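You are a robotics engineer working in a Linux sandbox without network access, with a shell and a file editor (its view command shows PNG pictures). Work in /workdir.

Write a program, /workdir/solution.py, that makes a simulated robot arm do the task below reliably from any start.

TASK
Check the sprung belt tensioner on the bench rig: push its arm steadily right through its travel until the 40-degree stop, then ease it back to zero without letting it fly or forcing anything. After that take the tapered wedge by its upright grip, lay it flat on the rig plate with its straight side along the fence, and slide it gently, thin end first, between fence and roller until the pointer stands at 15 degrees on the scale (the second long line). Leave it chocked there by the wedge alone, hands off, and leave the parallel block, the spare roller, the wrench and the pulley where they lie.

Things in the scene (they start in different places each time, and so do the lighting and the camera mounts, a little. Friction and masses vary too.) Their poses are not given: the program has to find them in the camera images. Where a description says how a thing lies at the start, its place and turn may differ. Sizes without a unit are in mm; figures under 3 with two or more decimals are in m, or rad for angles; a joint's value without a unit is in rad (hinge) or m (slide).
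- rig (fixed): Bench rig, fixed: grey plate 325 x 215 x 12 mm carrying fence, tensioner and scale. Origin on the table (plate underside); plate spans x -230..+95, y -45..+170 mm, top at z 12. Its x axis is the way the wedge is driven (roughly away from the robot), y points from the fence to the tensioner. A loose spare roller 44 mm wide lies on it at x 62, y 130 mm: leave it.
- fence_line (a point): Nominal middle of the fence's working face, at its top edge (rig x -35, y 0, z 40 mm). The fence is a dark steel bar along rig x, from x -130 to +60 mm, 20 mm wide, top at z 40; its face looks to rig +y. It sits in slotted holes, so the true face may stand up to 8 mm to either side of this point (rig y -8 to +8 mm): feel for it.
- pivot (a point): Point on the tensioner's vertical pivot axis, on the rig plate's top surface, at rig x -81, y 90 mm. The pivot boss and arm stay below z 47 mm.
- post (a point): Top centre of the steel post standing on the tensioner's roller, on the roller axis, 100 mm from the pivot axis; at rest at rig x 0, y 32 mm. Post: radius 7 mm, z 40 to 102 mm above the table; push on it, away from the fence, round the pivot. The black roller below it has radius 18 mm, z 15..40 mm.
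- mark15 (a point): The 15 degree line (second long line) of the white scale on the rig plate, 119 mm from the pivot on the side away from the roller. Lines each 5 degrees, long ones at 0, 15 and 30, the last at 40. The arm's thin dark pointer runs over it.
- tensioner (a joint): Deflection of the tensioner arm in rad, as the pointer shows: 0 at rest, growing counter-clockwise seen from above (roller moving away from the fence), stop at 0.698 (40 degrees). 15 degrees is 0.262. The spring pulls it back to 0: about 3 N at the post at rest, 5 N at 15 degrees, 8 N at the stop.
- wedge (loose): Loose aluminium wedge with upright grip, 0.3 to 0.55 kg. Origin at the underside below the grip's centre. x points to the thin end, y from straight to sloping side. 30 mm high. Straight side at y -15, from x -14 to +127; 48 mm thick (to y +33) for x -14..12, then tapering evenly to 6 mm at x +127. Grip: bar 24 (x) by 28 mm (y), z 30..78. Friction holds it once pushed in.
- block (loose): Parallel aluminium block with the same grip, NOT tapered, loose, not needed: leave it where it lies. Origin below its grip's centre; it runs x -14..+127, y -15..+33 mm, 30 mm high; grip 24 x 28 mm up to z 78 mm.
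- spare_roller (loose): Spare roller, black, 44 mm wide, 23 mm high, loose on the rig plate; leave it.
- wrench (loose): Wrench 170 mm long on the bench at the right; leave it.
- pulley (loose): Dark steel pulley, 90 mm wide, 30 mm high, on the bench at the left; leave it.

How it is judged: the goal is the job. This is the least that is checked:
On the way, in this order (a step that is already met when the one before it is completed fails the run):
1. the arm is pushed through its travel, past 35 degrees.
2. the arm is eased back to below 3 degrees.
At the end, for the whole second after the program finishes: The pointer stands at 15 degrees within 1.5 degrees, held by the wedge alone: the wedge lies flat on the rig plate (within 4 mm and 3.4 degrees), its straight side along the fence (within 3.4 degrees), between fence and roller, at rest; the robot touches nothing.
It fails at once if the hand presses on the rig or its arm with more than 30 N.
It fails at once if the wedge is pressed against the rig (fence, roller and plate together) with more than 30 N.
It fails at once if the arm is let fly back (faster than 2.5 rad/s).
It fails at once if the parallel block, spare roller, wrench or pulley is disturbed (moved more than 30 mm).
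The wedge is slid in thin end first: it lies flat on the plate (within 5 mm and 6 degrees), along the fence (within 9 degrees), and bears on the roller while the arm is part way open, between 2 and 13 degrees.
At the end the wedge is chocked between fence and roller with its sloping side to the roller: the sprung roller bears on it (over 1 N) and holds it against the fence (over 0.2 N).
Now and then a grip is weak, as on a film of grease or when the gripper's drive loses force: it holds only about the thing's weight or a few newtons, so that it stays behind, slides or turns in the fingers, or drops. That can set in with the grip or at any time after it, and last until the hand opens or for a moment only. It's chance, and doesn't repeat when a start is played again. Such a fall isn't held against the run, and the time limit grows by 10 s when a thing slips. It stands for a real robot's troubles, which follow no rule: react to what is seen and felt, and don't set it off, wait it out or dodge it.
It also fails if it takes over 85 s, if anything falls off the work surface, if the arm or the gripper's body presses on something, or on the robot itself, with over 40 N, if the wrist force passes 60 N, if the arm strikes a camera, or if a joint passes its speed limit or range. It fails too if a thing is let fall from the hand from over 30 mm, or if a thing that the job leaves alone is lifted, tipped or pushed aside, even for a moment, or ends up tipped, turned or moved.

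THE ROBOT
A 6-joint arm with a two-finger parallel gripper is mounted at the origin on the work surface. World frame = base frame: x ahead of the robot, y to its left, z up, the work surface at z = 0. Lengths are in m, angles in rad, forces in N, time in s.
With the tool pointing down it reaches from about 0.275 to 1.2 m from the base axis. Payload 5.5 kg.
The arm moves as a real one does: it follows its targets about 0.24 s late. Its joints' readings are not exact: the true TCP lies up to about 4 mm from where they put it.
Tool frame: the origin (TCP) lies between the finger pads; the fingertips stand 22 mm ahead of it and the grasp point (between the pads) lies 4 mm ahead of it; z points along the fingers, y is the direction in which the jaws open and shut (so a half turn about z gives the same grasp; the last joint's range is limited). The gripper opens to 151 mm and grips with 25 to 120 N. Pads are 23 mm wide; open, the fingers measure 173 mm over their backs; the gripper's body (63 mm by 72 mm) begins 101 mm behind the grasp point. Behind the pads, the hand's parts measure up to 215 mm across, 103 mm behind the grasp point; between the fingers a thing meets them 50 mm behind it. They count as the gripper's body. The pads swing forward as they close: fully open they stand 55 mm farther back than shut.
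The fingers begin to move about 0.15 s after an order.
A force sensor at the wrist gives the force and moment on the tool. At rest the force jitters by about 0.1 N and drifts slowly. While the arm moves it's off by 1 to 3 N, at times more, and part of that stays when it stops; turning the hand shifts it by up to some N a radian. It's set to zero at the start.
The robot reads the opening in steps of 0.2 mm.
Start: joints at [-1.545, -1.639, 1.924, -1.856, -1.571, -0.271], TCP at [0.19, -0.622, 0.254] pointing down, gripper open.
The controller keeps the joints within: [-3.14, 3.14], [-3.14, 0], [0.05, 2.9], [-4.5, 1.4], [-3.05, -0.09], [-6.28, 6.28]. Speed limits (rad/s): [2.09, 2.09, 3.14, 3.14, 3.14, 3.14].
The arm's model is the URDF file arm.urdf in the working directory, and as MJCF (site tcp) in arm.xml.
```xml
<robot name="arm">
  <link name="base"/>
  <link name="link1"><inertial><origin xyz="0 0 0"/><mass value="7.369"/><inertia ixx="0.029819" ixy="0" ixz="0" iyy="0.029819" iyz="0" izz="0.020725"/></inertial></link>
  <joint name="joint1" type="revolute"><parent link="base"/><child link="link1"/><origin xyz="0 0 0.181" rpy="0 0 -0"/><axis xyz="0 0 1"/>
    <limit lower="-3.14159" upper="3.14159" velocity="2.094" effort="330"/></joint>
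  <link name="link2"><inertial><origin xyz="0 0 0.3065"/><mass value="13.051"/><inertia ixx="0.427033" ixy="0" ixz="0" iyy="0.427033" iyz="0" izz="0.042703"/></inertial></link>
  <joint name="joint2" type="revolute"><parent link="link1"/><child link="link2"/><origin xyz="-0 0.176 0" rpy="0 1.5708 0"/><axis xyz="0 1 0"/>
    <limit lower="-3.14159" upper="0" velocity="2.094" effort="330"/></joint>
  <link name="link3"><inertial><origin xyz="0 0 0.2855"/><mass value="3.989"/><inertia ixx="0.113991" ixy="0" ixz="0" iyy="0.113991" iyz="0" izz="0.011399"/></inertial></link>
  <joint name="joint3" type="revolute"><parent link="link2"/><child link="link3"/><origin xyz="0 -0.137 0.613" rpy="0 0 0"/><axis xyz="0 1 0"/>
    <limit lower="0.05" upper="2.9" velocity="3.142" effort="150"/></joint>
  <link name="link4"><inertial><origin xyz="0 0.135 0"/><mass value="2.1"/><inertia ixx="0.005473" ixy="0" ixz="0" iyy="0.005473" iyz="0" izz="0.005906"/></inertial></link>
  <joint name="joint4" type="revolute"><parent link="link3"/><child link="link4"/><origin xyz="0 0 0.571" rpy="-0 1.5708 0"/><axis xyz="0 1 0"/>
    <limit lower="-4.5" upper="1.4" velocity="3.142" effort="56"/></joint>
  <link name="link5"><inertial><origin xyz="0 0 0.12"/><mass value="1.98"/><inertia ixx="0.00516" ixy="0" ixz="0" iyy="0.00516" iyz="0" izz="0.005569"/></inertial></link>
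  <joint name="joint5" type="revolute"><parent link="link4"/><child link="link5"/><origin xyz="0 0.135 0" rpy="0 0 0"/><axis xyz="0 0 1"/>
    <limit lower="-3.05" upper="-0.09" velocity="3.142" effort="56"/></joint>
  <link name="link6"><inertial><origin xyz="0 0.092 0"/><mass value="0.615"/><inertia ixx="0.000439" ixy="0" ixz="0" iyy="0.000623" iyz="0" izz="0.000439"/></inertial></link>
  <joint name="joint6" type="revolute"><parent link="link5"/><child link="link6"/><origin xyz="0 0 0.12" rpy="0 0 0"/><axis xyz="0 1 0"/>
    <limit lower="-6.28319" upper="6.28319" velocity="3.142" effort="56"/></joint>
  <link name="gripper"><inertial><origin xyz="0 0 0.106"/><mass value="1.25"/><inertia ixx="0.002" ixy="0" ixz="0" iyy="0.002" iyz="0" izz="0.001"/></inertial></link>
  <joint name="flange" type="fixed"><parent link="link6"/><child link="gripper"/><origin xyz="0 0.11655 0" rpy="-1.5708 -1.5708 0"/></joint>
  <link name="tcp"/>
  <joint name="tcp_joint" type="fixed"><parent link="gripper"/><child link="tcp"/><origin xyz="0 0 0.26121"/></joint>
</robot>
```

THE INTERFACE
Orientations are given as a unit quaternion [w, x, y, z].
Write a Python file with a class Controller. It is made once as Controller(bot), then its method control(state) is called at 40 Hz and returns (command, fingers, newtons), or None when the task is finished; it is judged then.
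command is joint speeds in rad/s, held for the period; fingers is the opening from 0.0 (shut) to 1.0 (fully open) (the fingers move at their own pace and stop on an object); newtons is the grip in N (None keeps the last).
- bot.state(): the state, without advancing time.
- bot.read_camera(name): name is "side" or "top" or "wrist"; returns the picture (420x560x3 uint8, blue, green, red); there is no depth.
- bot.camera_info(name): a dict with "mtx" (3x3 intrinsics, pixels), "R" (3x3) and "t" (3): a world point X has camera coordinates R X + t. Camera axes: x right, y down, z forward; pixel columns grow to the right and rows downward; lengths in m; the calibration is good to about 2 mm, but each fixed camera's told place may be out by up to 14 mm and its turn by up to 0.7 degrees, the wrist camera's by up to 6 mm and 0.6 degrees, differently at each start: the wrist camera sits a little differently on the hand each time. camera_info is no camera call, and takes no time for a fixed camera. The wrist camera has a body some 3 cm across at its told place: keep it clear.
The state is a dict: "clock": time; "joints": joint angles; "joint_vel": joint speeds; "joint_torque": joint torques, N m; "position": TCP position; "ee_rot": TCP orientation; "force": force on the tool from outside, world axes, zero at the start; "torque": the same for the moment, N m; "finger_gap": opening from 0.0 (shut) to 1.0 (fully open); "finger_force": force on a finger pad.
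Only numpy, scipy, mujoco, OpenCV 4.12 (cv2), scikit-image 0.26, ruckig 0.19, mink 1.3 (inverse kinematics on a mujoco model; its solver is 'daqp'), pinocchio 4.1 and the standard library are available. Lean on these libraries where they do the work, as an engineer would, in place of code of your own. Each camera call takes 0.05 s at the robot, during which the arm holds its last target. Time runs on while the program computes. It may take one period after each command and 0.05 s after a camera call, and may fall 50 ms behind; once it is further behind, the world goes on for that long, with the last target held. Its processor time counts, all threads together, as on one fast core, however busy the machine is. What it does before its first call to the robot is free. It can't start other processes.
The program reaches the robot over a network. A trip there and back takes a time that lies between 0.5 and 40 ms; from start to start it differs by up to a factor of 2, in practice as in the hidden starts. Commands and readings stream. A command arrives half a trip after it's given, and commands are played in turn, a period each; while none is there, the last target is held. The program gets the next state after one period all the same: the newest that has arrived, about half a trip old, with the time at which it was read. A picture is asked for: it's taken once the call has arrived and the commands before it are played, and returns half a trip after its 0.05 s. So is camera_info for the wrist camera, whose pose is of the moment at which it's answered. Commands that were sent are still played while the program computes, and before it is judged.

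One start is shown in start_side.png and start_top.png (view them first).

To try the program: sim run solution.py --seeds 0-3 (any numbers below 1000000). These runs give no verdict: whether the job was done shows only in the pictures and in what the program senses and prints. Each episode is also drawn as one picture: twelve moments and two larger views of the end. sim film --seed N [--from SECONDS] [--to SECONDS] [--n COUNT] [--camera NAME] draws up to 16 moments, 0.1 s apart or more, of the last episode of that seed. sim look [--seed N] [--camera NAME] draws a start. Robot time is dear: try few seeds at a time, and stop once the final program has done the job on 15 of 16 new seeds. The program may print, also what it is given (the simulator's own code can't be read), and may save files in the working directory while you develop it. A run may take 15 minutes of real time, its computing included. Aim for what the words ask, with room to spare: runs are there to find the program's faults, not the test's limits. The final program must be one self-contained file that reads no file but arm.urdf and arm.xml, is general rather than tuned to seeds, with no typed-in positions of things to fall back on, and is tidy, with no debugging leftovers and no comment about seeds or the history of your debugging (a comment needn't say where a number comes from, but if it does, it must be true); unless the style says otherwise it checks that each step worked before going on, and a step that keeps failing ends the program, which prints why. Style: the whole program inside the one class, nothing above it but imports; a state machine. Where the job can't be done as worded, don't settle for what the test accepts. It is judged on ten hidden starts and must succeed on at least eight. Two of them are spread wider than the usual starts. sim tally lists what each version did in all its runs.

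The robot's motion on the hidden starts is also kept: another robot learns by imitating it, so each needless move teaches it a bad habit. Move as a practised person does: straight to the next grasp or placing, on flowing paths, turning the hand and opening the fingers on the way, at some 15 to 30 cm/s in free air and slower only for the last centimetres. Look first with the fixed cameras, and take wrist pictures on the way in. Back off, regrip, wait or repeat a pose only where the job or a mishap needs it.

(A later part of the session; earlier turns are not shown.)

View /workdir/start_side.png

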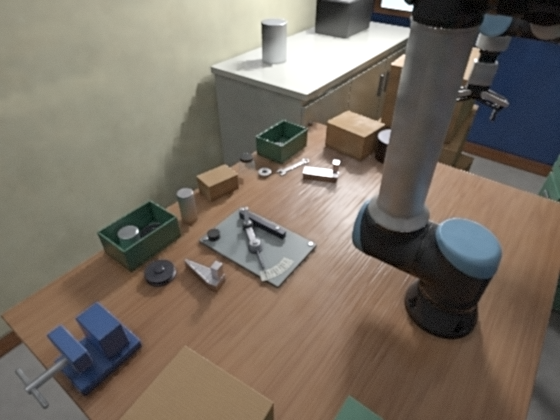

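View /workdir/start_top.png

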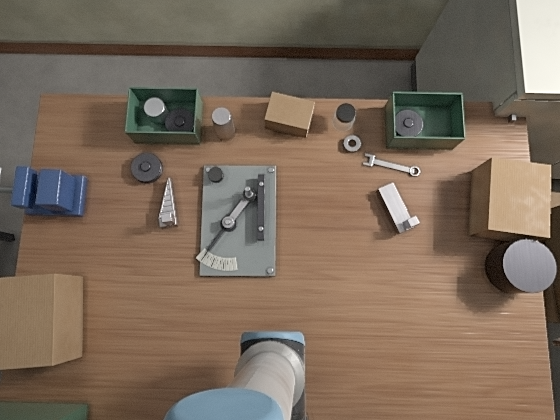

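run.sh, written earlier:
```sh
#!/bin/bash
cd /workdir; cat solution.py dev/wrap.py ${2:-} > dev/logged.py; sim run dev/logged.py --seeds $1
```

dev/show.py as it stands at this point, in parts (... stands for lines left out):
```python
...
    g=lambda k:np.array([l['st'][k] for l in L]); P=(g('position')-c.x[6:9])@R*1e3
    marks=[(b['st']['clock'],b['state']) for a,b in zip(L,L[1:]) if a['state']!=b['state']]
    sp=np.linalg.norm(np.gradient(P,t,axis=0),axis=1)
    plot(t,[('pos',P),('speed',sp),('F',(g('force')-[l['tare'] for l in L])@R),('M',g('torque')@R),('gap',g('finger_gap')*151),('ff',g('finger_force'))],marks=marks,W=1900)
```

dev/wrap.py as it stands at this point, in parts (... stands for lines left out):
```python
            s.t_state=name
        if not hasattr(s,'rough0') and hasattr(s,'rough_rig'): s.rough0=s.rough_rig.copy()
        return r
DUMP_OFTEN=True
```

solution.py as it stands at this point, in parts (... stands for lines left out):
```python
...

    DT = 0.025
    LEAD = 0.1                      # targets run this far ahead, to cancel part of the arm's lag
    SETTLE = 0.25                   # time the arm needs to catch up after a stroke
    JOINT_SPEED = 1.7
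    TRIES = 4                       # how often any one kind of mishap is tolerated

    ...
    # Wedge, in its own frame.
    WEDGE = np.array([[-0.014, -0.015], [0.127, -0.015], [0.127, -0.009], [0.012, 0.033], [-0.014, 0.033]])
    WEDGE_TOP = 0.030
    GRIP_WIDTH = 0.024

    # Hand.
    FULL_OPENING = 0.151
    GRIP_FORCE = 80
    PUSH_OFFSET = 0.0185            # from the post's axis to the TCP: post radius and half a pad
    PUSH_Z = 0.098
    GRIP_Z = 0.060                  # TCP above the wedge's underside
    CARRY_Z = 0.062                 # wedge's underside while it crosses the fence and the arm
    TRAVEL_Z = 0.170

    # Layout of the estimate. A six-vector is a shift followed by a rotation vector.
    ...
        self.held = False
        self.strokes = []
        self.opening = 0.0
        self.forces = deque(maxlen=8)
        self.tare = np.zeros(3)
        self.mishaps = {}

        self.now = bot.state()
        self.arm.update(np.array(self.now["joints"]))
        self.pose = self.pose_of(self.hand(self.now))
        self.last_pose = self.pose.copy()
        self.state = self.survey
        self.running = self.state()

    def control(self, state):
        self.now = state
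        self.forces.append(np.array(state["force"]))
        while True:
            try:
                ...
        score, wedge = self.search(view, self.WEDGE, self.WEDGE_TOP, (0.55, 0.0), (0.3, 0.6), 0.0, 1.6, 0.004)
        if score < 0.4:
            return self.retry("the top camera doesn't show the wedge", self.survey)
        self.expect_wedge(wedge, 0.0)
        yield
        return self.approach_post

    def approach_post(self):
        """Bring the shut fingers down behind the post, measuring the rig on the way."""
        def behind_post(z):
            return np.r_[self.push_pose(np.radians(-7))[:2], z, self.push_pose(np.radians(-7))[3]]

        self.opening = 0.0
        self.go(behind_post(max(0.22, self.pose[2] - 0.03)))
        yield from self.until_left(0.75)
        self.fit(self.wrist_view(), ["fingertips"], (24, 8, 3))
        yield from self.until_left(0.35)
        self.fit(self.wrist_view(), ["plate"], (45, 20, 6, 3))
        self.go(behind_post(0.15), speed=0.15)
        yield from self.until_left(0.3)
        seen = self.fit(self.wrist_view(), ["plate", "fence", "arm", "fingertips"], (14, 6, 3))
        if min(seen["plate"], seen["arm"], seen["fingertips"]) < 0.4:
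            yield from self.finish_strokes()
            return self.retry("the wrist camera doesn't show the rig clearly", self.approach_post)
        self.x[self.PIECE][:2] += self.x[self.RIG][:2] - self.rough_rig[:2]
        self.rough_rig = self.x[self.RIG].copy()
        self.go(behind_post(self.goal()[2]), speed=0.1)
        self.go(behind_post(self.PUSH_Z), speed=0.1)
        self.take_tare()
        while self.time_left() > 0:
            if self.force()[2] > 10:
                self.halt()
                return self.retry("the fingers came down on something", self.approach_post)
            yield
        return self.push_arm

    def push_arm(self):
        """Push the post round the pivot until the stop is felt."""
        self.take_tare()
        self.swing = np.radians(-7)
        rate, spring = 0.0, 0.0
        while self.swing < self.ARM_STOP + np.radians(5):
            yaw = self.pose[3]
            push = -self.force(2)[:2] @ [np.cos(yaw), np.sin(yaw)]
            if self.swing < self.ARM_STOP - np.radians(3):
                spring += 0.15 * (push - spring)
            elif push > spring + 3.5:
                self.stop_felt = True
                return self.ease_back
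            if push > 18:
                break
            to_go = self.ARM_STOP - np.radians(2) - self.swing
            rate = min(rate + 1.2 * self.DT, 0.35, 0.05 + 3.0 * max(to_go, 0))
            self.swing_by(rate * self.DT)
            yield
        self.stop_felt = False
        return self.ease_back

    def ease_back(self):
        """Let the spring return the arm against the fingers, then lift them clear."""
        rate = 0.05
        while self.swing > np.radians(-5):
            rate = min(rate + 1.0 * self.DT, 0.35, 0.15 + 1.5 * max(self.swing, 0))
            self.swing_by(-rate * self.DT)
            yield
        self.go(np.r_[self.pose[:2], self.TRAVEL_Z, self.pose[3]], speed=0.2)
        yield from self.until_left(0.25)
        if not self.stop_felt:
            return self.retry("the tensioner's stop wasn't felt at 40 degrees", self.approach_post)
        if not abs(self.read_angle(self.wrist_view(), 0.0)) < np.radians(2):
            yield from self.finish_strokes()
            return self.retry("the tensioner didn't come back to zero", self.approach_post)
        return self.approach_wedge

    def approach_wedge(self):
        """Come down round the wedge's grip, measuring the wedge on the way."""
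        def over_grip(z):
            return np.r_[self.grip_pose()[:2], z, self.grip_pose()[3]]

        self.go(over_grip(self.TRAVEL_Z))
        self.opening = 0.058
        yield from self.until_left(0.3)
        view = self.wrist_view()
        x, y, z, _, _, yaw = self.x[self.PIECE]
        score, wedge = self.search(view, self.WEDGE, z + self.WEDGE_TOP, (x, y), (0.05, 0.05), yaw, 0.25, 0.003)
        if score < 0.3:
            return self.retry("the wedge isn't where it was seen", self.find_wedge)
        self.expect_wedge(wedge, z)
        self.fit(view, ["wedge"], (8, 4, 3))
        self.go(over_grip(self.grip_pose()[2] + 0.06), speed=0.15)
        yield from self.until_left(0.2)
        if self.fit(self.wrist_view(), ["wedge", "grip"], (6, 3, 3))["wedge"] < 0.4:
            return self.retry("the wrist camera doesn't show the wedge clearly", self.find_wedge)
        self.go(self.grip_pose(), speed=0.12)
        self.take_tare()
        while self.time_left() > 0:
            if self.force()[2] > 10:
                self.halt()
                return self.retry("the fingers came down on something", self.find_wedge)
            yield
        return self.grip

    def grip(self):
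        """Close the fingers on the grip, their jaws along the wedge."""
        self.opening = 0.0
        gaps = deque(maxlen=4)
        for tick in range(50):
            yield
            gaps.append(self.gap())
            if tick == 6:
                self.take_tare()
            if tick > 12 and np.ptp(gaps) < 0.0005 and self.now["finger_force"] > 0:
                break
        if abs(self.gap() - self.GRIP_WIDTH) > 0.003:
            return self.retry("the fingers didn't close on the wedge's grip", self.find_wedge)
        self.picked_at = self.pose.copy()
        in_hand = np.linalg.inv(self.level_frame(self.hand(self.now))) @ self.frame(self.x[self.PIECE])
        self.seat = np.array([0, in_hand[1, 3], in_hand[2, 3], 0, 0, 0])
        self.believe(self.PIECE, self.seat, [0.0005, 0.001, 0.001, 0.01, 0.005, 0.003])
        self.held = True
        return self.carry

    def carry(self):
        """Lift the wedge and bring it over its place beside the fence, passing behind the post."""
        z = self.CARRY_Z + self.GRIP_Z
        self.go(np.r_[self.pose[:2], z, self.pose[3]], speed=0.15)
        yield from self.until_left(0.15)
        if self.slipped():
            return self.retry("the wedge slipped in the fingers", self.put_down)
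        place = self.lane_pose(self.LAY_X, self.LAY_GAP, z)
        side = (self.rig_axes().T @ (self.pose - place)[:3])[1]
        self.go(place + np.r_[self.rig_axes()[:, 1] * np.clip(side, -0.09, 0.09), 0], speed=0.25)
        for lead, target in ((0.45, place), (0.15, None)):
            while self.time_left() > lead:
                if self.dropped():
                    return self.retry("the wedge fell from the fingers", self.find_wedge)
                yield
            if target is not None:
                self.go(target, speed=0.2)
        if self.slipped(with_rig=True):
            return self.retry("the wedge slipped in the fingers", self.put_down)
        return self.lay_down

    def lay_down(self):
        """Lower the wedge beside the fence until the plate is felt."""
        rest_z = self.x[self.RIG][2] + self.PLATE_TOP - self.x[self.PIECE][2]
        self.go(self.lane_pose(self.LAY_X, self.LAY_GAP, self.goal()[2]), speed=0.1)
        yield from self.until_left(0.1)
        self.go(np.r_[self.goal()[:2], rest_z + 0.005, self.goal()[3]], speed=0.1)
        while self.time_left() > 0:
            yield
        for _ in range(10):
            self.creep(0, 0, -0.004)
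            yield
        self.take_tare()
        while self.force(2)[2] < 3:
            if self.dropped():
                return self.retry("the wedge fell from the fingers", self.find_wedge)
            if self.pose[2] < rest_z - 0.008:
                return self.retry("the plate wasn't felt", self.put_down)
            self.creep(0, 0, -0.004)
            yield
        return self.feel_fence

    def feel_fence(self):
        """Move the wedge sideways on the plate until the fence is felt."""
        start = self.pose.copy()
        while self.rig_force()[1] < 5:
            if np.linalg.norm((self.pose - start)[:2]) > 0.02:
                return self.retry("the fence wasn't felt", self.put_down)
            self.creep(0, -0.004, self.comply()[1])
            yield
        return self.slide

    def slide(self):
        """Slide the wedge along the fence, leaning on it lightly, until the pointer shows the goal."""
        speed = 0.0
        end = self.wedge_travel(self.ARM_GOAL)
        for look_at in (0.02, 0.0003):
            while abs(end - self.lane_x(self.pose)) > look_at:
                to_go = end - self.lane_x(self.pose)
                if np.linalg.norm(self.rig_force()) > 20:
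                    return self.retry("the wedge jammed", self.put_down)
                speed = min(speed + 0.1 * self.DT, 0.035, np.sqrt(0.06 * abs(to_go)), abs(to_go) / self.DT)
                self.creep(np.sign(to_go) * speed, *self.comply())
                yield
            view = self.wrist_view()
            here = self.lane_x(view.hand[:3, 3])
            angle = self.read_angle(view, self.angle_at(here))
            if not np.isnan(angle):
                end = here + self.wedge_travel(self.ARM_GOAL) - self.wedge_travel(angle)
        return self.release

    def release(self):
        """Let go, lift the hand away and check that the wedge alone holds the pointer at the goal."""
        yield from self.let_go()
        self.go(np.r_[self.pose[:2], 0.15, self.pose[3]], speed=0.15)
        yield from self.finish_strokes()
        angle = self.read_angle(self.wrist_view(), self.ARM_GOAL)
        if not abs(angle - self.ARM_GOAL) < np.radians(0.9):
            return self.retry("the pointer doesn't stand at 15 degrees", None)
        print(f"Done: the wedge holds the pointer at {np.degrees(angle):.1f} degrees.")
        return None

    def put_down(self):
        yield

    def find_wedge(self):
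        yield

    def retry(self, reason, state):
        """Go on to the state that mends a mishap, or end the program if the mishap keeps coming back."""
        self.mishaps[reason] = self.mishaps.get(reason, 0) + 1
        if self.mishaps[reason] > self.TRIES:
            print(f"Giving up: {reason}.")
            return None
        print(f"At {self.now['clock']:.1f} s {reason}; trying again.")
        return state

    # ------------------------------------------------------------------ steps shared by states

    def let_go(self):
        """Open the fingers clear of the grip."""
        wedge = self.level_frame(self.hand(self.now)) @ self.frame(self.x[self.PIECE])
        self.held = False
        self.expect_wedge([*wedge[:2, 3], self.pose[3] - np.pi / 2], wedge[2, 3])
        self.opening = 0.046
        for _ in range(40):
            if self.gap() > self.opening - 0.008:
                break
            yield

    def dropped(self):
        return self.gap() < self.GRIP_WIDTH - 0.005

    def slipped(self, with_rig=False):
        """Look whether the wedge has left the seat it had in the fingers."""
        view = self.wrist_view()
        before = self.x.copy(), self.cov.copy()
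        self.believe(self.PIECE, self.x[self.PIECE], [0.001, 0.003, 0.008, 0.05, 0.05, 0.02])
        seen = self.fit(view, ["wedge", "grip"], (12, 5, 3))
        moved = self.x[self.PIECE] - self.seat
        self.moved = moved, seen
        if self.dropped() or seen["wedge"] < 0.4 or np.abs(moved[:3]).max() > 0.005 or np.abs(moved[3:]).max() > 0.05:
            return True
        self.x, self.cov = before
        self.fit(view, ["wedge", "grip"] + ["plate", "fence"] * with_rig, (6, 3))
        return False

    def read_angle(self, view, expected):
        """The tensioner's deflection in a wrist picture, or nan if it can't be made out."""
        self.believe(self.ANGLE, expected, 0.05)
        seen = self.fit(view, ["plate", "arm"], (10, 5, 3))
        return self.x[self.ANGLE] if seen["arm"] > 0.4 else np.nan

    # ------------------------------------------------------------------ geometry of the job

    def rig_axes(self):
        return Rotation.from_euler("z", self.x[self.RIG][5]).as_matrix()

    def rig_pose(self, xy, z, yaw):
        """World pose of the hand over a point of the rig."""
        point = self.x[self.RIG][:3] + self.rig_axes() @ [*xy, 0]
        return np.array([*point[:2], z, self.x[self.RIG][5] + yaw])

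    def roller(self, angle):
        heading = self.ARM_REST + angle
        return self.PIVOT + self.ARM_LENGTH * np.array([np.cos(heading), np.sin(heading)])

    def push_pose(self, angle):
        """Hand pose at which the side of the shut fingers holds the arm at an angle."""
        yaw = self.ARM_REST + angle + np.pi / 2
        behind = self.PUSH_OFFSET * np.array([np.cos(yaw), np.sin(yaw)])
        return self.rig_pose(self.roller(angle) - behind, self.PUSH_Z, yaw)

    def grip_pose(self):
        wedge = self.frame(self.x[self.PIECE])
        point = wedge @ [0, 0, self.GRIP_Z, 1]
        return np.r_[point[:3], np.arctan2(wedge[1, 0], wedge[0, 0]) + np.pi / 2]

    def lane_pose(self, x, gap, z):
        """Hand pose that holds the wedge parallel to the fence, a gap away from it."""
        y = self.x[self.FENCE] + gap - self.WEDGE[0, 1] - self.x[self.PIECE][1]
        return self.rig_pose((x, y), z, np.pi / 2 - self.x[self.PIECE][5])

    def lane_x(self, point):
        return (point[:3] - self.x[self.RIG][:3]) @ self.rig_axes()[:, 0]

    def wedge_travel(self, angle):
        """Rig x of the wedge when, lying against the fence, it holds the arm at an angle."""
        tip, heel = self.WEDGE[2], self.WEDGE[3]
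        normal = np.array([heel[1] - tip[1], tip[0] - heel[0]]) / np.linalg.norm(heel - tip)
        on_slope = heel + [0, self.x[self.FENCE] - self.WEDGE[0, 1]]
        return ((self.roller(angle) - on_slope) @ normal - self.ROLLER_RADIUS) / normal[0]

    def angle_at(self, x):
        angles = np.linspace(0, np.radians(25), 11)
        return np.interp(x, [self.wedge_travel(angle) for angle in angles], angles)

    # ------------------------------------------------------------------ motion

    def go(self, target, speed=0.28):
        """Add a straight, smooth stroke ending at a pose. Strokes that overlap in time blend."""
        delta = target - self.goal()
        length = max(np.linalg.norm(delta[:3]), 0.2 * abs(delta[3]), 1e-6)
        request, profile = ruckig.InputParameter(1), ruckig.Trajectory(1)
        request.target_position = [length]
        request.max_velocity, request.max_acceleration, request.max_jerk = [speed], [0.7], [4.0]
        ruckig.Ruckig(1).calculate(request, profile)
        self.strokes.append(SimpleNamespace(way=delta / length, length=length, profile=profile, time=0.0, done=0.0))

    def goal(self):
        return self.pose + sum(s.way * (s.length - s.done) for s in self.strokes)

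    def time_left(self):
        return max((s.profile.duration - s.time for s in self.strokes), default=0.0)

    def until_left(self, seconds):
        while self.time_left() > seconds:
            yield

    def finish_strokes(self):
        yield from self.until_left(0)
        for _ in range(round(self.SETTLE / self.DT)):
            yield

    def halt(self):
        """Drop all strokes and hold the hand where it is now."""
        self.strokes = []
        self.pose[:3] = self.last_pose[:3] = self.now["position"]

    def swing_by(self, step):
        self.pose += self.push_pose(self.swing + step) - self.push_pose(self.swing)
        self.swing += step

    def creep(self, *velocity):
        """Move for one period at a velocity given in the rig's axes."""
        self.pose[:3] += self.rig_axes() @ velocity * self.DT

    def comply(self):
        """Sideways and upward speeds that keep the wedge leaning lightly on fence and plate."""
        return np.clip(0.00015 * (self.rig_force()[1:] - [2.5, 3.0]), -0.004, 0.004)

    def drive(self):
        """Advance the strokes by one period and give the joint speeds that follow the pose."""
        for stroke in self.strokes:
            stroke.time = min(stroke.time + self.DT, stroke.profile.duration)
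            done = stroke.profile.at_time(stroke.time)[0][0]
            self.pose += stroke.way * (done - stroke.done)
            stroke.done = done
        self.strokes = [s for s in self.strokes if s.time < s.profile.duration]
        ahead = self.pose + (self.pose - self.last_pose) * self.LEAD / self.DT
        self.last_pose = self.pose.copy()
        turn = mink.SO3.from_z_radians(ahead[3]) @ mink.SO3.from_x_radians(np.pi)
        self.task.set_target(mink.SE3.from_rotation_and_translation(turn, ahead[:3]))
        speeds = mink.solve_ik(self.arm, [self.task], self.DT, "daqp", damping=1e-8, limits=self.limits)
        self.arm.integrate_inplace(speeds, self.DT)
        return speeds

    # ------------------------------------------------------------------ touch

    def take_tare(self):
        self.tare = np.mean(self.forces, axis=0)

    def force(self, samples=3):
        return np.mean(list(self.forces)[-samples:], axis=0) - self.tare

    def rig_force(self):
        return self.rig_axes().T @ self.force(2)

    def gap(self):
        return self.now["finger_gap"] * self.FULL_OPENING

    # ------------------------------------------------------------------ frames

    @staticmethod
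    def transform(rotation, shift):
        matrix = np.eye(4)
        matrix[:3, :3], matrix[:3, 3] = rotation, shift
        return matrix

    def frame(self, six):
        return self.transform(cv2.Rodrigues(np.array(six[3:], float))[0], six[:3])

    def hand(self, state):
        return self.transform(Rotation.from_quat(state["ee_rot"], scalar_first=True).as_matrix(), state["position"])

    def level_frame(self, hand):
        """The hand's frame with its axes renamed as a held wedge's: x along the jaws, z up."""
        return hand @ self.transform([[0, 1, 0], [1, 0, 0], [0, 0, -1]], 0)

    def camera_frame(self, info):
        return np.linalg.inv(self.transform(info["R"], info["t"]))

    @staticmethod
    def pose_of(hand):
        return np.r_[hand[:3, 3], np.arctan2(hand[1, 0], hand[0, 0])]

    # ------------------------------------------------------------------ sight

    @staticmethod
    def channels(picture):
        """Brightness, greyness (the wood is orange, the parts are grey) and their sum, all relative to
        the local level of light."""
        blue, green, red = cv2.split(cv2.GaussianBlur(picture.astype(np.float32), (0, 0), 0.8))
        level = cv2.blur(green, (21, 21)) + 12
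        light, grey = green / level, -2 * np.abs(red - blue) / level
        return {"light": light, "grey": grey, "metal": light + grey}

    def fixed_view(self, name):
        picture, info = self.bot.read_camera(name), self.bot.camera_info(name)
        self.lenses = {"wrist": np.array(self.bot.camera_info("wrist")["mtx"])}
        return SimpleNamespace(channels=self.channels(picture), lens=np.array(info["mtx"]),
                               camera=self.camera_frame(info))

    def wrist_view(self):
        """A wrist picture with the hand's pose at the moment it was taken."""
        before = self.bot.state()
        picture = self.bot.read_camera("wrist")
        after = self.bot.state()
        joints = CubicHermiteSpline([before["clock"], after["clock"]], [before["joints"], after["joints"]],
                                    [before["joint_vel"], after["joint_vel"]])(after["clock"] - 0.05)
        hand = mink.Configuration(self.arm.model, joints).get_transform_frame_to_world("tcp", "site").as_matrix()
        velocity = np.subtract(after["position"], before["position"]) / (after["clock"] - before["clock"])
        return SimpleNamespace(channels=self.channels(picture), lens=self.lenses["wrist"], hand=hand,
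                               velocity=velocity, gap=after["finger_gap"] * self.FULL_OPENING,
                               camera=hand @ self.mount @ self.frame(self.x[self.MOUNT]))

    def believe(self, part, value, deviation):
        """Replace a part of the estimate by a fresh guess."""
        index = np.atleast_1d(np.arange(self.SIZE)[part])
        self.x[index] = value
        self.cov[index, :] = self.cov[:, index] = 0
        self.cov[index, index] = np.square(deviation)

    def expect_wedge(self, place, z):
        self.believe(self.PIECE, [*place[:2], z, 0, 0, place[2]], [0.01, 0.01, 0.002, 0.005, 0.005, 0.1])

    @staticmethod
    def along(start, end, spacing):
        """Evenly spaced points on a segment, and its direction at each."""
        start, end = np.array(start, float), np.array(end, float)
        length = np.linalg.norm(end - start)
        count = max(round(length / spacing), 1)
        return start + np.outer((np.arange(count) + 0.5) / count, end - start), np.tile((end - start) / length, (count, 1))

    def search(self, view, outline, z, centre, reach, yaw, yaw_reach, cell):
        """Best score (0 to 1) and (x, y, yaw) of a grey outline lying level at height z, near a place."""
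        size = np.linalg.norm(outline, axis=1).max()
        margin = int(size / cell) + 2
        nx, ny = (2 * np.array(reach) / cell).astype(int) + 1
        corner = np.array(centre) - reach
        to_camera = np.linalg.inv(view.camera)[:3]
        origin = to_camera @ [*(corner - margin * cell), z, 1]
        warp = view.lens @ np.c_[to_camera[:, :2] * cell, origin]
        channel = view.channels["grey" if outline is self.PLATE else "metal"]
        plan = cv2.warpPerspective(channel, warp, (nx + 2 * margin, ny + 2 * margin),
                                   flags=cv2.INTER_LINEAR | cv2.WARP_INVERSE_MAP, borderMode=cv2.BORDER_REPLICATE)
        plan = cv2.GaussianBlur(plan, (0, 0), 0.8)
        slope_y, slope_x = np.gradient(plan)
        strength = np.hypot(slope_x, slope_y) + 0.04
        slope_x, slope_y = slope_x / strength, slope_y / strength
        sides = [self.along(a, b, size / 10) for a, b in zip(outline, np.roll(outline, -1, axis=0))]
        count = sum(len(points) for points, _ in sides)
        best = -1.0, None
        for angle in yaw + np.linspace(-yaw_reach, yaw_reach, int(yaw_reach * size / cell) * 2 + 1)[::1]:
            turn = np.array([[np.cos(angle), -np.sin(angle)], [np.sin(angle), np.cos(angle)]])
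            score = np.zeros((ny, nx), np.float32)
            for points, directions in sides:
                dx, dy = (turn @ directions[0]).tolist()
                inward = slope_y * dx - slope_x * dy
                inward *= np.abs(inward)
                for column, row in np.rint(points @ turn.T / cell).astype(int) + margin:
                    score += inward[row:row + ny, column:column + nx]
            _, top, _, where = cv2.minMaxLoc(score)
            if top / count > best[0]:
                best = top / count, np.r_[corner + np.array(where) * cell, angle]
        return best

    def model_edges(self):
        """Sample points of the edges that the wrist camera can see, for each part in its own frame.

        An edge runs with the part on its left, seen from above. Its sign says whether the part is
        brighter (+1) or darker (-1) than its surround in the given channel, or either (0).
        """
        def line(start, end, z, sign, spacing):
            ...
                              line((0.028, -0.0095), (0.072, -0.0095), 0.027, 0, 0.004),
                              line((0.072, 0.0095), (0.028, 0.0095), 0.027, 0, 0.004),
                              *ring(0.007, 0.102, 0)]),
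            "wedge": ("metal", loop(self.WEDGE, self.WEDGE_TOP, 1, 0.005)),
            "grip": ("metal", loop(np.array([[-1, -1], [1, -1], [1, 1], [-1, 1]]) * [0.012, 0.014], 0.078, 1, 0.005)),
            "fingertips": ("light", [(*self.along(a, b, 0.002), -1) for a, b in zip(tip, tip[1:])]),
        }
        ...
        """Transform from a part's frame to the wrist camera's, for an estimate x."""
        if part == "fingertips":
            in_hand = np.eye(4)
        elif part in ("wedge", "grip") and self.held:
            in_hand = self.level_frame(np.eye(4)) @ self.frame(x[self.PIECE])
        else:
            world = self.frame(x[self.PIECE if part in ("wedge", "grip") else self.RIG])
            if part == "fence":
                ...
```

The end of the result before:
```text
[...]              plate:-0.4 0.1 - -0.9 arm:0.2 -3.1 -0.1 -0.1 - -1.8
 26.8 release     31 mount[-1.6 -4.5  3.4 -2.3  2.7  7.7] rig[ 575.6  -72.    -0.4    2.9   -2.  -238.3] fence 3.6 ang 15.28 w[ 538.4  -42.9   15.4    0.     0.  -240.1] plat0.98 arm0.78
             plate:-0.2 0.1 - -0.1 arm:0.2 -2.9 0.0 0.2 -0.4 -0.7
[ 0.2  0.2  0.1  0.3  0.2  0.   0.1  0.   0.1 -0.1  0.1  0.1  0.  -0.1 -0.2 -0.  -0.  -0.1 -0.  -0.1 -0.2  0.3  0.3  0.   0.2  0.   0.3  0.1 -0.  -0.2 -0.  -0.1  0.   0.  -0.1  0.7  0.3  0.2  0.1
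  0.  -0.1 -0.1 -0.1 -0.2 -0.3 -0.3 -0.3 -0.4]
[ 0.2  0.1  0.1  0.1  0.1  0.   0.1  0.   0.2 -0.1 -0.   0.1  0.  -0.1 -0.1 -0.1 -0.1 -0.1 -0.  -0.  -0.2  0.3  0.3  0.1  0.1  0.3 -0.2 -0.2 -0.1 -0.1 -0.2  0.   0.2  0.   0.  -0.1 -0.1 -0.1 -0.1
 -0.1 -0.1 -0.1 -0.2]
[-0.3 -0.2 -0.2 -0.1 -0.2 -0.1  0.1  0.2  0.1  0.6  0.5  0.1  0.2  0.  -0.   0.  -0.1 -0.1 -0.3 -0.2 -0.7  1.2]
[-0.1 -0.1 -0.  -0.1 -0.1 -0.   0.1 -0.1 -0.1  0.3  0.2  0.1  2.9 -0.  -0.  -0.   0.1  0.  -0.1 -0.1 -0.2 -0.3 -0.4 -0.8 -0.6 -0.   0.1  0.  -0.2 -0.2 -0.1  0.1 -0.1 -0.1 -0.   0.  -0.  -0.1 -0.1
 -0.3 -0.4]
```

```bash
cd /workdir; python3 - <<'E'
s=open('solution.py').read()
a=s.index('    def approach_post(self)'); b=s.index('    # ------------------------------------------------------------------ frames')
s=s[:a]+'''    def approach_post(self):
        """Bring the shut fingers down behind the post, measuring the rig on the way."""
        self.opening = 0.0
        self.swing = np.radians(-7)
        self.go(self.at_height(self.push_pose(self.swing), 0.22))
        yield from self.until_left(0.5)
        view = self.wrist_view()
        tips = self.fit(view, ["fingertips"], (24, 8, 3))["fingertips"]
        self.fit(view, ["plate"], (45, 20, 6, 3))
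        self.descend_to(self.push_pose(self.swing))
        yield from self.until_below(0.18)
        seen = self.fit(self.wrist_view(), ["plate", "fence", "arm"], (14, 6, 3))
        if min(tips, *seen.values()) < 0.4:
            self.brake()
            return self.retry("the wrist camera doesn't show rig and fingers clearly", self.approach_post)
        self.x[self.PIECE][:2] += self.x[self.RIG][:2] - self.rough_rig[:2]     # the top camera's error
        self.rough_rig = self.x[self.RIG].copy()
        self.go(self.push_pose(self.swing), speed=0.1)
        if not (yield from self.land(0.1)):
            return self.retry("the fingers came down on the rig", self.approach_post)
        return self.push_arm

    def push_arm(self):
        """Push the post round the pivot until the stop is felt."""
        self.take_tare()
        self.stop_felt = False
        rate, spring = 0.0, 0.0
        while self.swing < self.ARM_STOP + np.radians(5):
            push = -self.side_force(self.PUSH_LEVER) @ [np.cos(self.pose[3]), np.sin(self.pose[3])]
            if self.swing < self.ARM_STOP - np.radians(3):
                spring += 0.3 * (push - spring)
            elif push > spring + 2.5:
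                self.stop_felt = spring > 3
                break
            if push > 16:
                break
            to_go = self.ARM_STOP - np.radians(1) - self.swing
            rate = min(rate + 1.2 * self.DT, 0.35, 0.06 + 4.0 * max(to_go, 0))
            self.swing_by(rate * self.DT)
            yield
        return self.ease_back

    def ease_back(self):
        """Let the spring return the arm against the fingers, then lift them clear of the post."""
        rate = 0.05
        while self.swing > np.radians(-4):
            rate = min(rate + 1.0 * self.DT, 0.35, 0.18 + 1.5 * max(self.swing, 0))
            self.swing_by(-rate * self.DT)
            yield
        self.go(self.at_height(self.push_pose(np.radians(-8)), self.TRAVEL_Z), speed=0.2)
        while self.pose[2] < 0.14:
            yield
        if not self.stop_felt:
            return self.retry("the tensioner's stop wasn't felt at 40 degrees", self.approach_post)
        if not abs(self.read_angle(self.wrist_view(), 0.0)) < np.radians(2.5):
            return self.retry("the tensioner didn't come back to zero", self.approach_post)
        return self.approach_wedge

    def approach_wedge(self):
        """Come down round the wedge's grip, measuring the wedge on the way."""
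        self.go(self.at_height(self.grip_pose(), self.goal()[2]))
        self.opening = 0.058
        yield from self.until_left(0.5)
        self.go(self.at_height(self.goal(), self.grip_pose()[2] + 0.08), speed=0.1)
        while np.linalg.norm(self.now["position"][:2] - self.goal()[:2]) > 0.04:
            yield
        view = self.wrist_view()
        if self.rough_wedge:
            x, y, *_, yaw = self.x[self.PIECE]
            self.expect_wedge(self.search(view, self.WEDGE, self.WEDGE_TOP, (x, y), (0.045, 0.045), yaw, 0.2, 0.003)[1])
            self.rough_wedge = False
        if not self.sees_wedge(view, (8, 4, 3)):
            return self.retry("the wedge isn't where it was seen", self.find_wedge)
        self.descend_to(self.grip_pose())
        yield from self.until_below(self.grip_pose()[2] + 0.06)
        if not self.sees_wedge(self.wrist_view(), (6, 3)):
            return self.retry("the wedge isn't where it was seen", self.find_wedge)
        self.go(self.grip_pose(), speed=0.1)
        if not (yield from self.land(0.05)):
            return self.retry("the fingers came down on the wedge", self.find_wedge)
        return self.grip

    def grip(self):
        """Close the fingers on the grip, their jaws along the wedge."""
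        self.opening = 0.0
        gaps = deque(maxlen=4)
        for tick in range(50):
            yield
            gaps.append(self.gap())
            if tick == 8:
                self.take_tare()
            if tick > 12 and np.ptp(gaps) < 0.0005:
                break
        if abs(self.gap() - self.GRIP_WIDTH) > 0.004:
            return self.retry("the fingers didn't close on the wedge's grip", self.find_wedge)
        in_lane = self.in_lane()
        in_hand = np.linalg.solve(self.level_frame(self.hand(self.now)), self.frame(self.x[self.PIECE]))
        self.seat = np.array([0, in_hand[1, 3], in_hand[2, 3], 0, 0, 0])
        self.believe(self.PIECE, self.seat, [0.0005, 0.001, 0.001, 0.01, 0.005, 0.003])
        self.held = True
        return self.straighten if in_lane else self.carry

    def carry(self):
        """Lift the wedge and bring it over its place beside the fence, passing behind the post."""
        self.floor, start = self.pose[2], self.pose[2]
        z = max(self.CARRY_Z + self.GRIP_Z, start + 0.045)
        self.go(self.at_height(self.pose, z), speed=0.15)
        while self.pose[2] < z - 0.02:
            yield
        if self.slipped():
            self.brake()
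            return self.retry("the wedge slipped in the fingers", self.put_down)
        self.floor = self.x[self.RIG][2] + self.PLATE_TOP - self.seat[2]
        place = self.lane_pose(self.LAY_X, self.LAY_GAP, z)
        side = self.in_rig(self.pose)[1] - self.in_rig(place)[1]
        self.go(self.lane_pose(self.LAY_X, self.LAY_GAP + np.clip(side, -0.11, 0.11), z), speed=0.25)
        for lead in (0.5, 0.3):
            while self.time_left() > lead and not self.dropped():
                yield
            slipped = self.slipped()
            if self.dropped():
                return self.retry("the wedge fell from the fingers", self.find_wedge)
            if slipped:
                self.go(self.at_height(self.goal(), z + self.sag()), speed=0.15)
                yield from self.until_left(0.2)
                self.go(self.lane_pose(self.LAY_X - 0.01, 0.015, self.goal()[2]), speed=0.15)
                return self.retry("the wedge slipped in the fingers", self.put_down)
            self.go(self.lane_pose(self.LAY_X, self.LAY_GAP, z), speed=0.2)
        return self.lay_down

    def lay_down(self):
        """Lower the wedge beside the fence until the plate is felt."""
        self.go(self.at_height(self.goal(), self.floor + 0.004), speed=0.08)
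        if not (yield from self.land(0.05)):
            return self.retry("the wedge came down on something", self.put_down)
        self.take_tare()
        while self.lift_force() < 2:
            if self.dropped():
                return self.retry("the wedge fell from the fingers", self.find_wedge)
            if self.pose[2] < self.floor - 0.008:
                return self.retry("the plate wasn't felt", self.put_down)
            self.creep(0, 0, -0.005)
            yield
        self.floor = self.now["position"][2]
        return self.feel_fence

    def straighten(self):
        """Turn a wedge that was gripped beside the fence parallel to it, without lifting it."""
        self.floor = self.pose[2]
        self.tare[2] -= self.PLATE_LOAD
        x, y, _ = self.in_rig(self.pose)
        target = self.lane_pose(x, 0.001, self.floor)
        if y > self.in_rig(target)[1] + self.LAY_GAP:
            target = self.lane_pose(x, self.LAY_GAP, self.floor)
        elif y > self.in_rig(target)[1]:
            target[:2] = self.pose[:2]
        self.go(target, speed=0.02)
        while self.time_left() > 0:
            self.creep(0, 0, self.comply()[1])
            yield
        return self.feel_fence

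    def feel_fence(self):
        """Move the wedge sideways on the plate until the fence is felt."""
        expected = self.in_rig(self.lane_pose(0, 0, 0))[1]
        while self.fence_force() < 2 + 0.5 * np.clip(self.lift_force(), 0, 6):
            if self.in_rig(self.pose)[1] < expected - 0.007:
                return self.retry("the fence wasn't felt", self.put_down)
            self.creep(0, -0.005, self.comply()[1])
            yield
        return self.slide

    def slide(self):
        """Slide the wedge along the fence, leaning on it lightly, until the pointer shows the goal."""
        speed = 0.0
        end = self.wedge_travel(self.ARM_GOAL)
        for look_at in (0.02, 0.0002, 0.0002, 0.0002):
            while abs(to_go := end - self.in_rig(self.pose)[0]) > look_at:
                if abs(self.gap() - self.GRIP_WIDTH) > 0.004:
                    return self.retry("the wedge slipped in the fingers", self.put_down)
                if np.linalg.norm(self.side_force(self.WEDGE_LEVER)) > 16:
                    self.halt()
                    return self.retry("the wedge jammed", self.put_down)
                speed = min(speed + 0.08 * self.DT, 0.04, np.sqrt(0.1 * abs(to_go)), abs(to_go) / self.DT)
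                self.creep(np.sign(to_go) * speed, *self.comply())
                yield
            view = self.wrist_view()
            here = self.in_rig(view.hand[:3, 3])[0]
            angle = self.read_angle(view, self.angle_at(here))
            if angle > np.radians(2):
                end = here + self.wedge_travel(self.ARM_GOAL) - self.wedge_travel(angle)
            if abs(end - self.in_rig(self.pose)[0]) < 0.0015:
                break
        return self.release

    def release(self):
        """Let go, lift the hand away and check that the wedge alone holds the pointer at the goal."""
        yield from self.let_go()
        self.go(self.at_height(self.pose, 0.16), speed=0.15)
        yield from self.until_left(0)
        view = self.wrist_view()
        angle = self.read_angle(view, self.ARM_GOAL)
        if not self.sees_wedge(view, (8, 4, 3)):
            return self.retry("the wedge isn't where it was let go", self.find_wedge)
        gap = self.in_rig(self.x[self.PIECE])[1] + self.WEDGE[0, 1] - self.x[self.FENCE]
        if abs(gap) > 0.003 or abs(self.x[self.PIECE][5] - self.x[self.RIG][5]) > np.radians(2):
            return self.retry("the wedge doesn't lie along the fence", self.approach_wedge)
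        if not abs(angle - self.ARM_GOAL) < np.radians(0.9):
            return self.retry("the pointer doesn't stand at 15 degrees", self.approach_wedge)
        print(f"Done: the wedge holds the pointer at {np.degrees(angle):.1f} degrees.")
        return None

    def put_down(self):
        """Lower a wedge that isn't held properly until it rests, and let go of it."""
        while self.time_left() > 0 and not self.dropped():
            yield
        if self.pose[2] > self.floor + 0.002 and not self.dropped():
            self.slipped()
            self.go(self.at_height(self.pose, min(self.pose[2], self.floor + self.sag() + 0.008)), speed=0.08)
            yield from self.land(0)
            self.take_tare()
            borne = 0
            while borne < 12 and self.pose[2] > self.floor - 0.002 and not self.dropped():
                borne = borne + 1 if self.lift_force() > 5 else 0
                self.creep(0, 0, np.clip(0.001 * (self.lift_force() - 8), -0.008, 0.008))
                yield
        return self.find_wedge

    def find_wedge(self):
        """Open the hand, rise, and look for the wedge below it, whichever way it now lies."""
        self.brake()
        if self.held:
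            yield from self.let_go()
        self.opening = 0.058
        self.searches += 1
        self.go(self.at_height(self.goal(), 0.18 + 0.04 * min(self.searches, 4)), speed=0.2)
        while self.pose[2] < 0.14:
            yield
        centre = (self.frame(self.x[self.PIECE]) @ [0.04, 0, 0, 1])[:2]
        yaw = self.goal()[3]
        self.go(np.r_[centre - 0.035 * np.array([np.cos(yaw), np.sin(yaw)]), self.goal()[2], yaw, 0, 0])
        yield from self.until_left(0)
        view = self.wrist_view()
        _, place = max((self.search(view, self.WEDGE, self.WEDGE_TOP + z, centre, (0.15, 0.15), self.x[self.RIG][5],
                                    np.pi, 0.004) for z in (0, 0.015)), key=lambda found: found[0])
        for level in (True, False):
            self.expect_wedge(place, level)
            if self.sees_wedge(view, (14, 8, 4, 3), 0.75 if level else 0.6):
                self.searches = 0
                return self.approach_wedge
        self.expect_wedge([*centre, yaw - np.pi / 2])
        return self.retry("no upright wedge is to be seen", self.find_wedge)

    def retry(self, reason, state):
        """Go on to the state that mends a mishap, or end the program if the mishap keeps coming back."""
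        self.mishaps[reason] = self.mishaps.get(reason, 0) + 1
        if self.mishaps[reason] > self.TRIES:
            print(f"Giving up: {reason}.")
            return None
        print(f"At {self.now['clock']:.1f} s {reason}; trying again.")
        return state

    # ------------------------------------------------------------------ steps shared by states

    def land(self, lead):
        """Play a descent nearly to its end. False, with the hand halted, if it meets something."""
        self.take_tare()
        while self.time_left() > lead:
            if self.lift_force() > 6:
                self.halt()
                return False
            yield
        return True

    def let_go(self):
        """Open the fingers clear of the grip."""
        wedge = self.level_frame(self.hand(self.now)) @ self.frame(self.x[self.PIECE])
        self.held = False
        self.expect_wedge([*wedge[:2, 3], self.pose[3] - np.pi / 2])
        self.opening = 0.046
        for _ in range(40):
            if self.gap() > self.opening - 0.012:
                break
            yield

    def dropped(self):
        return self.gap() < self.GRIP_WIDTH - 0.006

    def slipped(self):
        """Look whether the wedge has left the seat it had in the fingers."""
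        view = self.wrist_view()
        before = self.x.copy(), self.cov.copy()
        self.believe(self.PIECE, self.x[self.PIECE], [0.001, 0.003, 0.01, 0.05, 0.03, 0.02])
        self.wedge_seen = self.sees_wedge(view, (20, 8, 3))
        moved = np.abs(self.x[self.PIECE] - self.seat)
        if self.dropped() or not self.wedge_seen or moved[:3].max() > 0.004 or moved[3:].max() > 0.06:
            if not self.wedge_seen:
                self.x, self.cov = before
            return True
        self.x, self.cov = before
        self.sees_wedge(view, (4, 3))
        return False

    def sag(self):
        """How much lower than at first the held wedge may reach."""
        if not self.wedge_seen:
            return 0.04
        corners = self.frame(self.x[self.PIECE]) @ np.c_[self.WEDGE, np.zeros(5), np.ones(5)].T
        return np.clip(self.seat[2] - corners[2].min(), 0, 0.06)

    def sees_wedge(self, view, gates, share=0.5):
        """Refine the wedge's pose. Its sloping side, which the parallel block lacks, has to show."""
        seen = self.fit(view, self.WEDGE_PARTS, gates)
        return min(seen["slope"], seen["wedge"]) > share

    def read_angle(self, view, expected):
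        """The tensioner's deflection in a wrist picture, or nan if it can't be made out."""
        self.believe(self.ANGLE, expected, 0.05)
        seen = self.fit(view, ["plate", "arm"], (10, 5, 3))
        return self.x[self.ANGLE] if seen["arm"] > 0.4 else np.nan

    # ------------------------------------------------------------------ geometry of the job

    def rig_axes(self):
        return Rotation.from_euler("z", self.x[self.RIG][5]).as_matrix()

    def in_rig(self, point):
        return (point[:3] - self.x[self.RIG][:3]) @ self.rig_axes()

    def rig_pose(self, xy, z, yaw):
        """World pose of the upright hand over a point of the rig."""
        point = self.x[self.RIG][:3] + self.rig_axes() @ [*xy, 0]
        return np.array([*point[:2], z, self.x[self.RIG][5] + yaw, 0, 0])

    @staticmethod
    def at_height(pose, z):
        return np.r_[pose[:2], z, pose[3:]]

    def roller(self, angle):
        heading = self.ARM_REST + angle
        return self.PIVOT + self.ARM_LENGTH * np.array([np.cos(heading), np.sin(heading)])

    def push_pose(self, angle):
        """Hand pose at which the side of the shut fingers holds the arm at an angle."""
        yaw = self.ARM_REST + angle + np.pi / 2
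        behind = self.PUSH_OFFSET * np.array([np.cos(yaw), np.sin(yaw)])
        return self.rig_pose(self.roller(angle) - behind, self.PUSH_Z, yaw)

    def grip_pose(self):
        """Hand pose for gripping the wedge. The hand leans with a wedge that has fallen on an edge."""
        wedge = self.frame(self.x[self.PIECE])
        up = wedge[:3, 2]
        lean = np.array([-up[1], up[0], 0]) * (up[2] < np.cos(0.05))
        upright = Rotation.from_rotvec(lean).inv().apply(wedge[:3, 0])
        turn = np.arctan2(*(upright @ self.rig_axes())[1::-1])
        return np.r_[wedge[:3, 3] + self.GRIP_Z * up, self.x[self.RIG][5] + turn + np.pi / 2, lean[:2]]

    def in_lane(self):
        """Whether the loose wedge lies flat on the plate beside the fence, thin end first."""
        x, y, z = self.in_rig(self.x[self.PIECE])
        pose = self.grip_pose()
        return (-0.21 < x < 0 and 0.01 < y - self.x[self.FENCE] < 0.045 and z < self.PLATE_TOP + 0.005
                and abs(pose[3] - self.x[self.RIG][5] - np.pi / 2) < 0.2 and not pose[4:].any())

    def lane_pose(self, x, gap, z):
        """Hand pose that holds the wedge parallel to the fence, a gap away from it."""
        y = self.x[self.FENCE] + gap - self.WEDGE[0, 1] - self.x[self.PIECE][1]
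        return self.rig_pose((x, y), z, np.pi / 2 - self.x[self.PIECE][5])

    def wedge_travel(self, angle):
        """Rig x of the wedge when, lying against the fence, it holds the arm at an angle."""
        tip, heel = self.WEDGE[2], self.WEDGE[3]
        normal = np.array([heel[1] - tip[1], tip[0] - heel[0]]) / np.linalg.norm(heel - tip)
        on_slope = heel + [0, self.x[self.FENCE] - self.WEDGE[0, 1]]
        return ((self.roller(angle) - on_slope) @ normal - self.ROLLER_RADIUS) / normal[0]

    def angle_at(self, x):
        angles = np.linspace(0, np.radians(25), 11)
        return np.interp(x, [self.wedge_travel(angle) for angle in angles], angles)

    # ------------------------------------------------------------------ motion

    def go(self, target, speed=0.28, flying_start=False):
        """Add a straight, smooth stroke ending at a pose. Strokes that overlap in time blend."""
        delta = target - self.goal()
        length = max(np.linalg.norm(delta[:3]), 0.2 * np.linalg.norm(delta[3:]), 1e-6)
        request, profile = ruckig.InputParameter(1), ruckig.Trajectory(1)
        request.current_velocity, request.target_position = [speed * flying_start], [length]
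        request.max_velocity, request.max_acceleration, request.max_jerk = [speed], [0.7], [4.0]
        ruckig.Ruckig(1).calculate(request, profile)
        self.strokes.append(SimpleNamespace(way=delta / length, length=length, profile=profile, time=0.0, done=0.0))

    def descend_to(self, target):
        """Head down to a pose, lining up over it first."""
        self.go(self.at_height(target, self.goal()[2]), speed=0.15)
        self.go(target, speed=0.11)

    def goal(self):
        return self.pose + sum(s.way * (s.length - s.done) for s in self.strokes)

    def time_left(self):
        return max((s.profile.duration - s.time for s in self.strokes), default=0.0)

    def until_left(self, seconds):
        while self.time_left() > seconds:
            yield

    def until_below(self, z):
        while self.strokes and self.pose[2] > z:
            yield

    def brake(self):
        """Drop all strokes and come smoothly to rest."""
        self.strokes = []
        speed = np.linalg.norm(self.velocity[:3])
        if speed > 0.02:
            self.go(self.pose + np.r_[self.velocity[:3], 0, 0, 0] * (0.09 + speed / 1.4), speed, flying_start=True)

    def halt(self):
        """Drop all strokes and hold the hand where it is now."""
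        self.strokes = []
        self.pose[:3] = self.now["position"]
        self.last_pose = self.pose.copy()

    def swing_by(self, step):
        self.pose += self.push_pose(self.swing + step) - self.push_pose(self.swing)
        self.swing += step

    def creep(self, *velocity):
        """Move for one period at a velocity given in the rig's axes."""
        self.pose[:3] += self.rig_axes() @ velocity * self.DT

    def comply(self):
        """Sideways and upward speeds that keep the wedge leaning lightly on fence and plate."""
        sideways = 0.0004 * (self.fence_force() - self.FENCE_LOAD)
        upward = 0.0003 * (self.lift_force() - self.PLATE_LOAD)
        if self.pose[2] > self.floor + 0.001 and self.lift_force() < 8:
            upward = min(upward, 0)
        return np.clip([sideways, upward], -0.004, 0.004)

    def drive(self):
        """Advance the strokes by one period and give the joint speeds that follow the pose."""
        for stroke in self.strokes:
            stroke.time = min(stroke.time + self.DT, stroke.profile.duration)
            done = stroke.profile.at_time(stroke.time)[0][0]
            self.pose += stroke.way * (done - stroke.done)
            stroke.done = done
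        self.strokes = [s for s in self.strokes if s.time < s.profile.duration]
        self.velocity = (self.pose - self.last_pose) / self.DT
        self.last_pose = self.pose.copy()
        ahead = self.pose + self.LEAD * self.velocity
        turn = mink.SO3.exp(np.r_[ahead[4:], 0]) @ mink.SO3.from_z_radians(ahead[3]) @ mink.SO3.from_x_radians(np.pi)
        self.task.set_target(mink.SE3.from_rotation_and_translation(turn, ahead[:3]))
        speeds = mink.solve_ik(self.arm, [self.task], self.DT, "daqp", damping=1e-8, limits=self.limits)
        self.arm.integrate_inplace(speeds, self.DT)
        return speeds

    # ------------------------------------------------------------------ touch

    def take_tare(self):
        self.tare = np.mean(self.wrenches, axis=0)

    def lift_force(self):
        return np.mean([wrench[2] for wrench in self.wrenches][-3:]) - self.tare[2]

    def side_force(self, lever):
        """Level force acting a lever's length below the sensor, from its moment, which is far less noisy."""
        moment = (self.wrenches[-1] - self.tare)[3:]
        return np.array([-moment[1], moment[0]]) / lever

    def fence_force(self):
        return self.side_force(self.WEDGE_LEVER) @ self.rig_axes()[:2, 1]

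    def gap(self):
        return self.now["finger_gap"] * self.FULL_OPENING

'''+s[b:]
s=s.replace('''    @staticmethod
    def pose_of(hand):
        return np.r_[hand[:3, 3], np.arctan2(hand[1, 0], hand[0, 0])]

''','')
s=s.replace('''        self.pose = self.pose_of(self.hand(self.now))
''','''        hand = self.hand(self.now)
        self.pose = np.r_[hand[:3, 3], np.arctan2(hand[1, 0], hand[0, 0]), 0, 0]
''')
s=s.replace('''        self.forces = deque(maxlen=8)
        self.tare = np.zeros(3)
''','''        self.velocity = np.zeros(6)
        self.wrenches = deque(maxlen=8)
        self.tare = np.zeros(6)
        self.searches = 0
''')
s=s.replace('self.forces.append(np.array(state["force"]))','self.wrenches.append(np.r_[state["force"], state["torque"]])')
s=s.replace("        self.expect_wedge(wedge, 0.0)\n","        self.expect_wedge(wedge)\n        self.rough_wedge = True\n")
a=s.index('    def expect_wedge'); b=s.index('    @staticmethod\n    def along')
s=s[:a]+'''    def expect_wedge(self, place, level=True):
        """Guess that the loose wedge is at about (x, y, yaw): level on table or plate, or else leaning."""
        corners = self.frame([*place[:2], 0, 0, 0, place[2]]) @ np.c_[self.WEDGE, np.zeros(5), np.ones(5)].T
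        on_rig = np.array([self.in_rig(corner)[:2] for corner in corners.T])
        on_plate = ((on_rig > self.PLATE[0]) & (on_rig < self.PLATE[2])).all(axis=1).mean()
        z = self.x[self.RIG][2] + self.PLATE_TOP * (round(on_plate) if level else on_plate)
        height, tilt = (0.0007, 0.003) if level else (0.01, 0.2)
        self.believe(self.PIECE, [*place[:2], z, 0, 0, place[2]], [0.01, 0.01, height, tilt, tilt, 0.1])
        link = np.eye(self.SIZE)                    # rig and wedge share the table's uncertain height
        link[self.PIECE.start + 2, self.RIG.start + 2] = 1
        self.cov = link @ self.cov @ link.T

'''+s[b:]
s=s.replace('''    GRIP_FORCE = 80
''','''    GRIP_FORCE = 70
    PUSH_LEVER = 0.34               # from the force sensor down to the post
    WEDGE_LEVER = 0.38              # and down to the held wedge's sides
    PLATE_LOAD = 2.5                # how hard the sliding wedge leans on the plate
    FENCE_LOAD = 1.5                # and how much the hand adds to the roller's push on the fence
''').replace("TRAVEL_Z = 0.170","TRAVEL_Z = 0.200").replace("    SETTLE = 0.25                   # time the arm needs to catch up after a stroke\n","")
s=s.replace("    GRIP_WIDTH = 0.024\n",'    GRIP_WIDTH = 0.024\n    WEDGE_PARTS = ["wedge", "slope", "grip"]\n').replace('("wedge", "grip")','self.WEDGE_PARTS')
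s=s.replace('''            "wedge": ("metal", loop(self.WEDGE, self.WEDGE_TOP, 1, 0.005)),
''','''            "wedge": ("metal", [line((0.016, -0.015), (0.122, -0.015), self.WEDGE_TOP, 1, 0.005),
                                line((0.010, 0.033), (-0.012, 0.033), self.WEDGE_TOP, 1, 0.004),
                                line((-0.014, 0.031), (-0.014, 0.012), self.WEDGE_TOP, 1, 0.003)]),
            "slope": ("metal", [line(self.WEDGE[2], self.WEDGE[3], self.WEDGE_TOP, 1, 0.005)]),
''')
s=s.replace("int(yaw_reach * size / cell) * 2 + 1)[::1]","int(yaw_reach * size / cell) * 2 + 1)")
open('solution.py','w').write(s)
s=open('dev/show.py').read()
s=s.replace("[l['tare'] for l in L]","[l['tare'][:3] for l in L]")
open('dev/show.py','w').write(s)
E
sed -i 's/^DUMP_OFTEN=True/DUMP_OFTEN=False/' dev/wrap.py; dev/run.sh 1-4
```

```text
seed 1: ran (27.04 s, 0.06 s of it while the program computed)
  peaks (forces smoothed over 0.04 s; joint_speed as a share of its limit): {'wrist_N': 13.36, 'joint_speed': 0.29}
  printed:
    Done: the wedge holds the pointer at 15.2 degrees.
    log 0.626_0.098
seed 2: ran (26.24 s, 0.17 s of it while the program computed)
  peaks (forces smoothed over 0.04 s; joint_speed as a share of its limit): {'wrist_N': 11.46, 'joint_speed': 0.28}
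  printed:
    Done: the wedge holds the pointer at 14.8 degrees.
    log 0.602_-0.016
seed 3: ran (27.24 s, 0.13 s of it while the program computed)
  peaks (forces smoothed over 0.04 s; joint_speed as a share of its limit): {'wrist_N': 13.94, 'joint_speed': 0.26}
  printed:
    Done: the wedge holds the pointer at 15.0 degrees.
    log 0.638_-0.112
seed 4: ran (26.24 s, 0.13 s of it while the program computed)
  peaks (forces smoothed over 0.04 s; joint_speed as a share of its limit): {'wrist_N': 14.48, 'joint_speed': 0.37}
  printed:
    Done: the wedge holds the pointer at 15.3 degrees.
    log 0.632_-0.004
seed 1 drawn, picture: /workdir/pics/film_8_1.png
seed 2 drawn, picture: /workdir/pics/film_8_2.png
seed 3 drawn, picture: /workdir/pics/film_8_3.png
seed 4 drawn, picture: /workdir/pics/film_8_4.png
4 run
```

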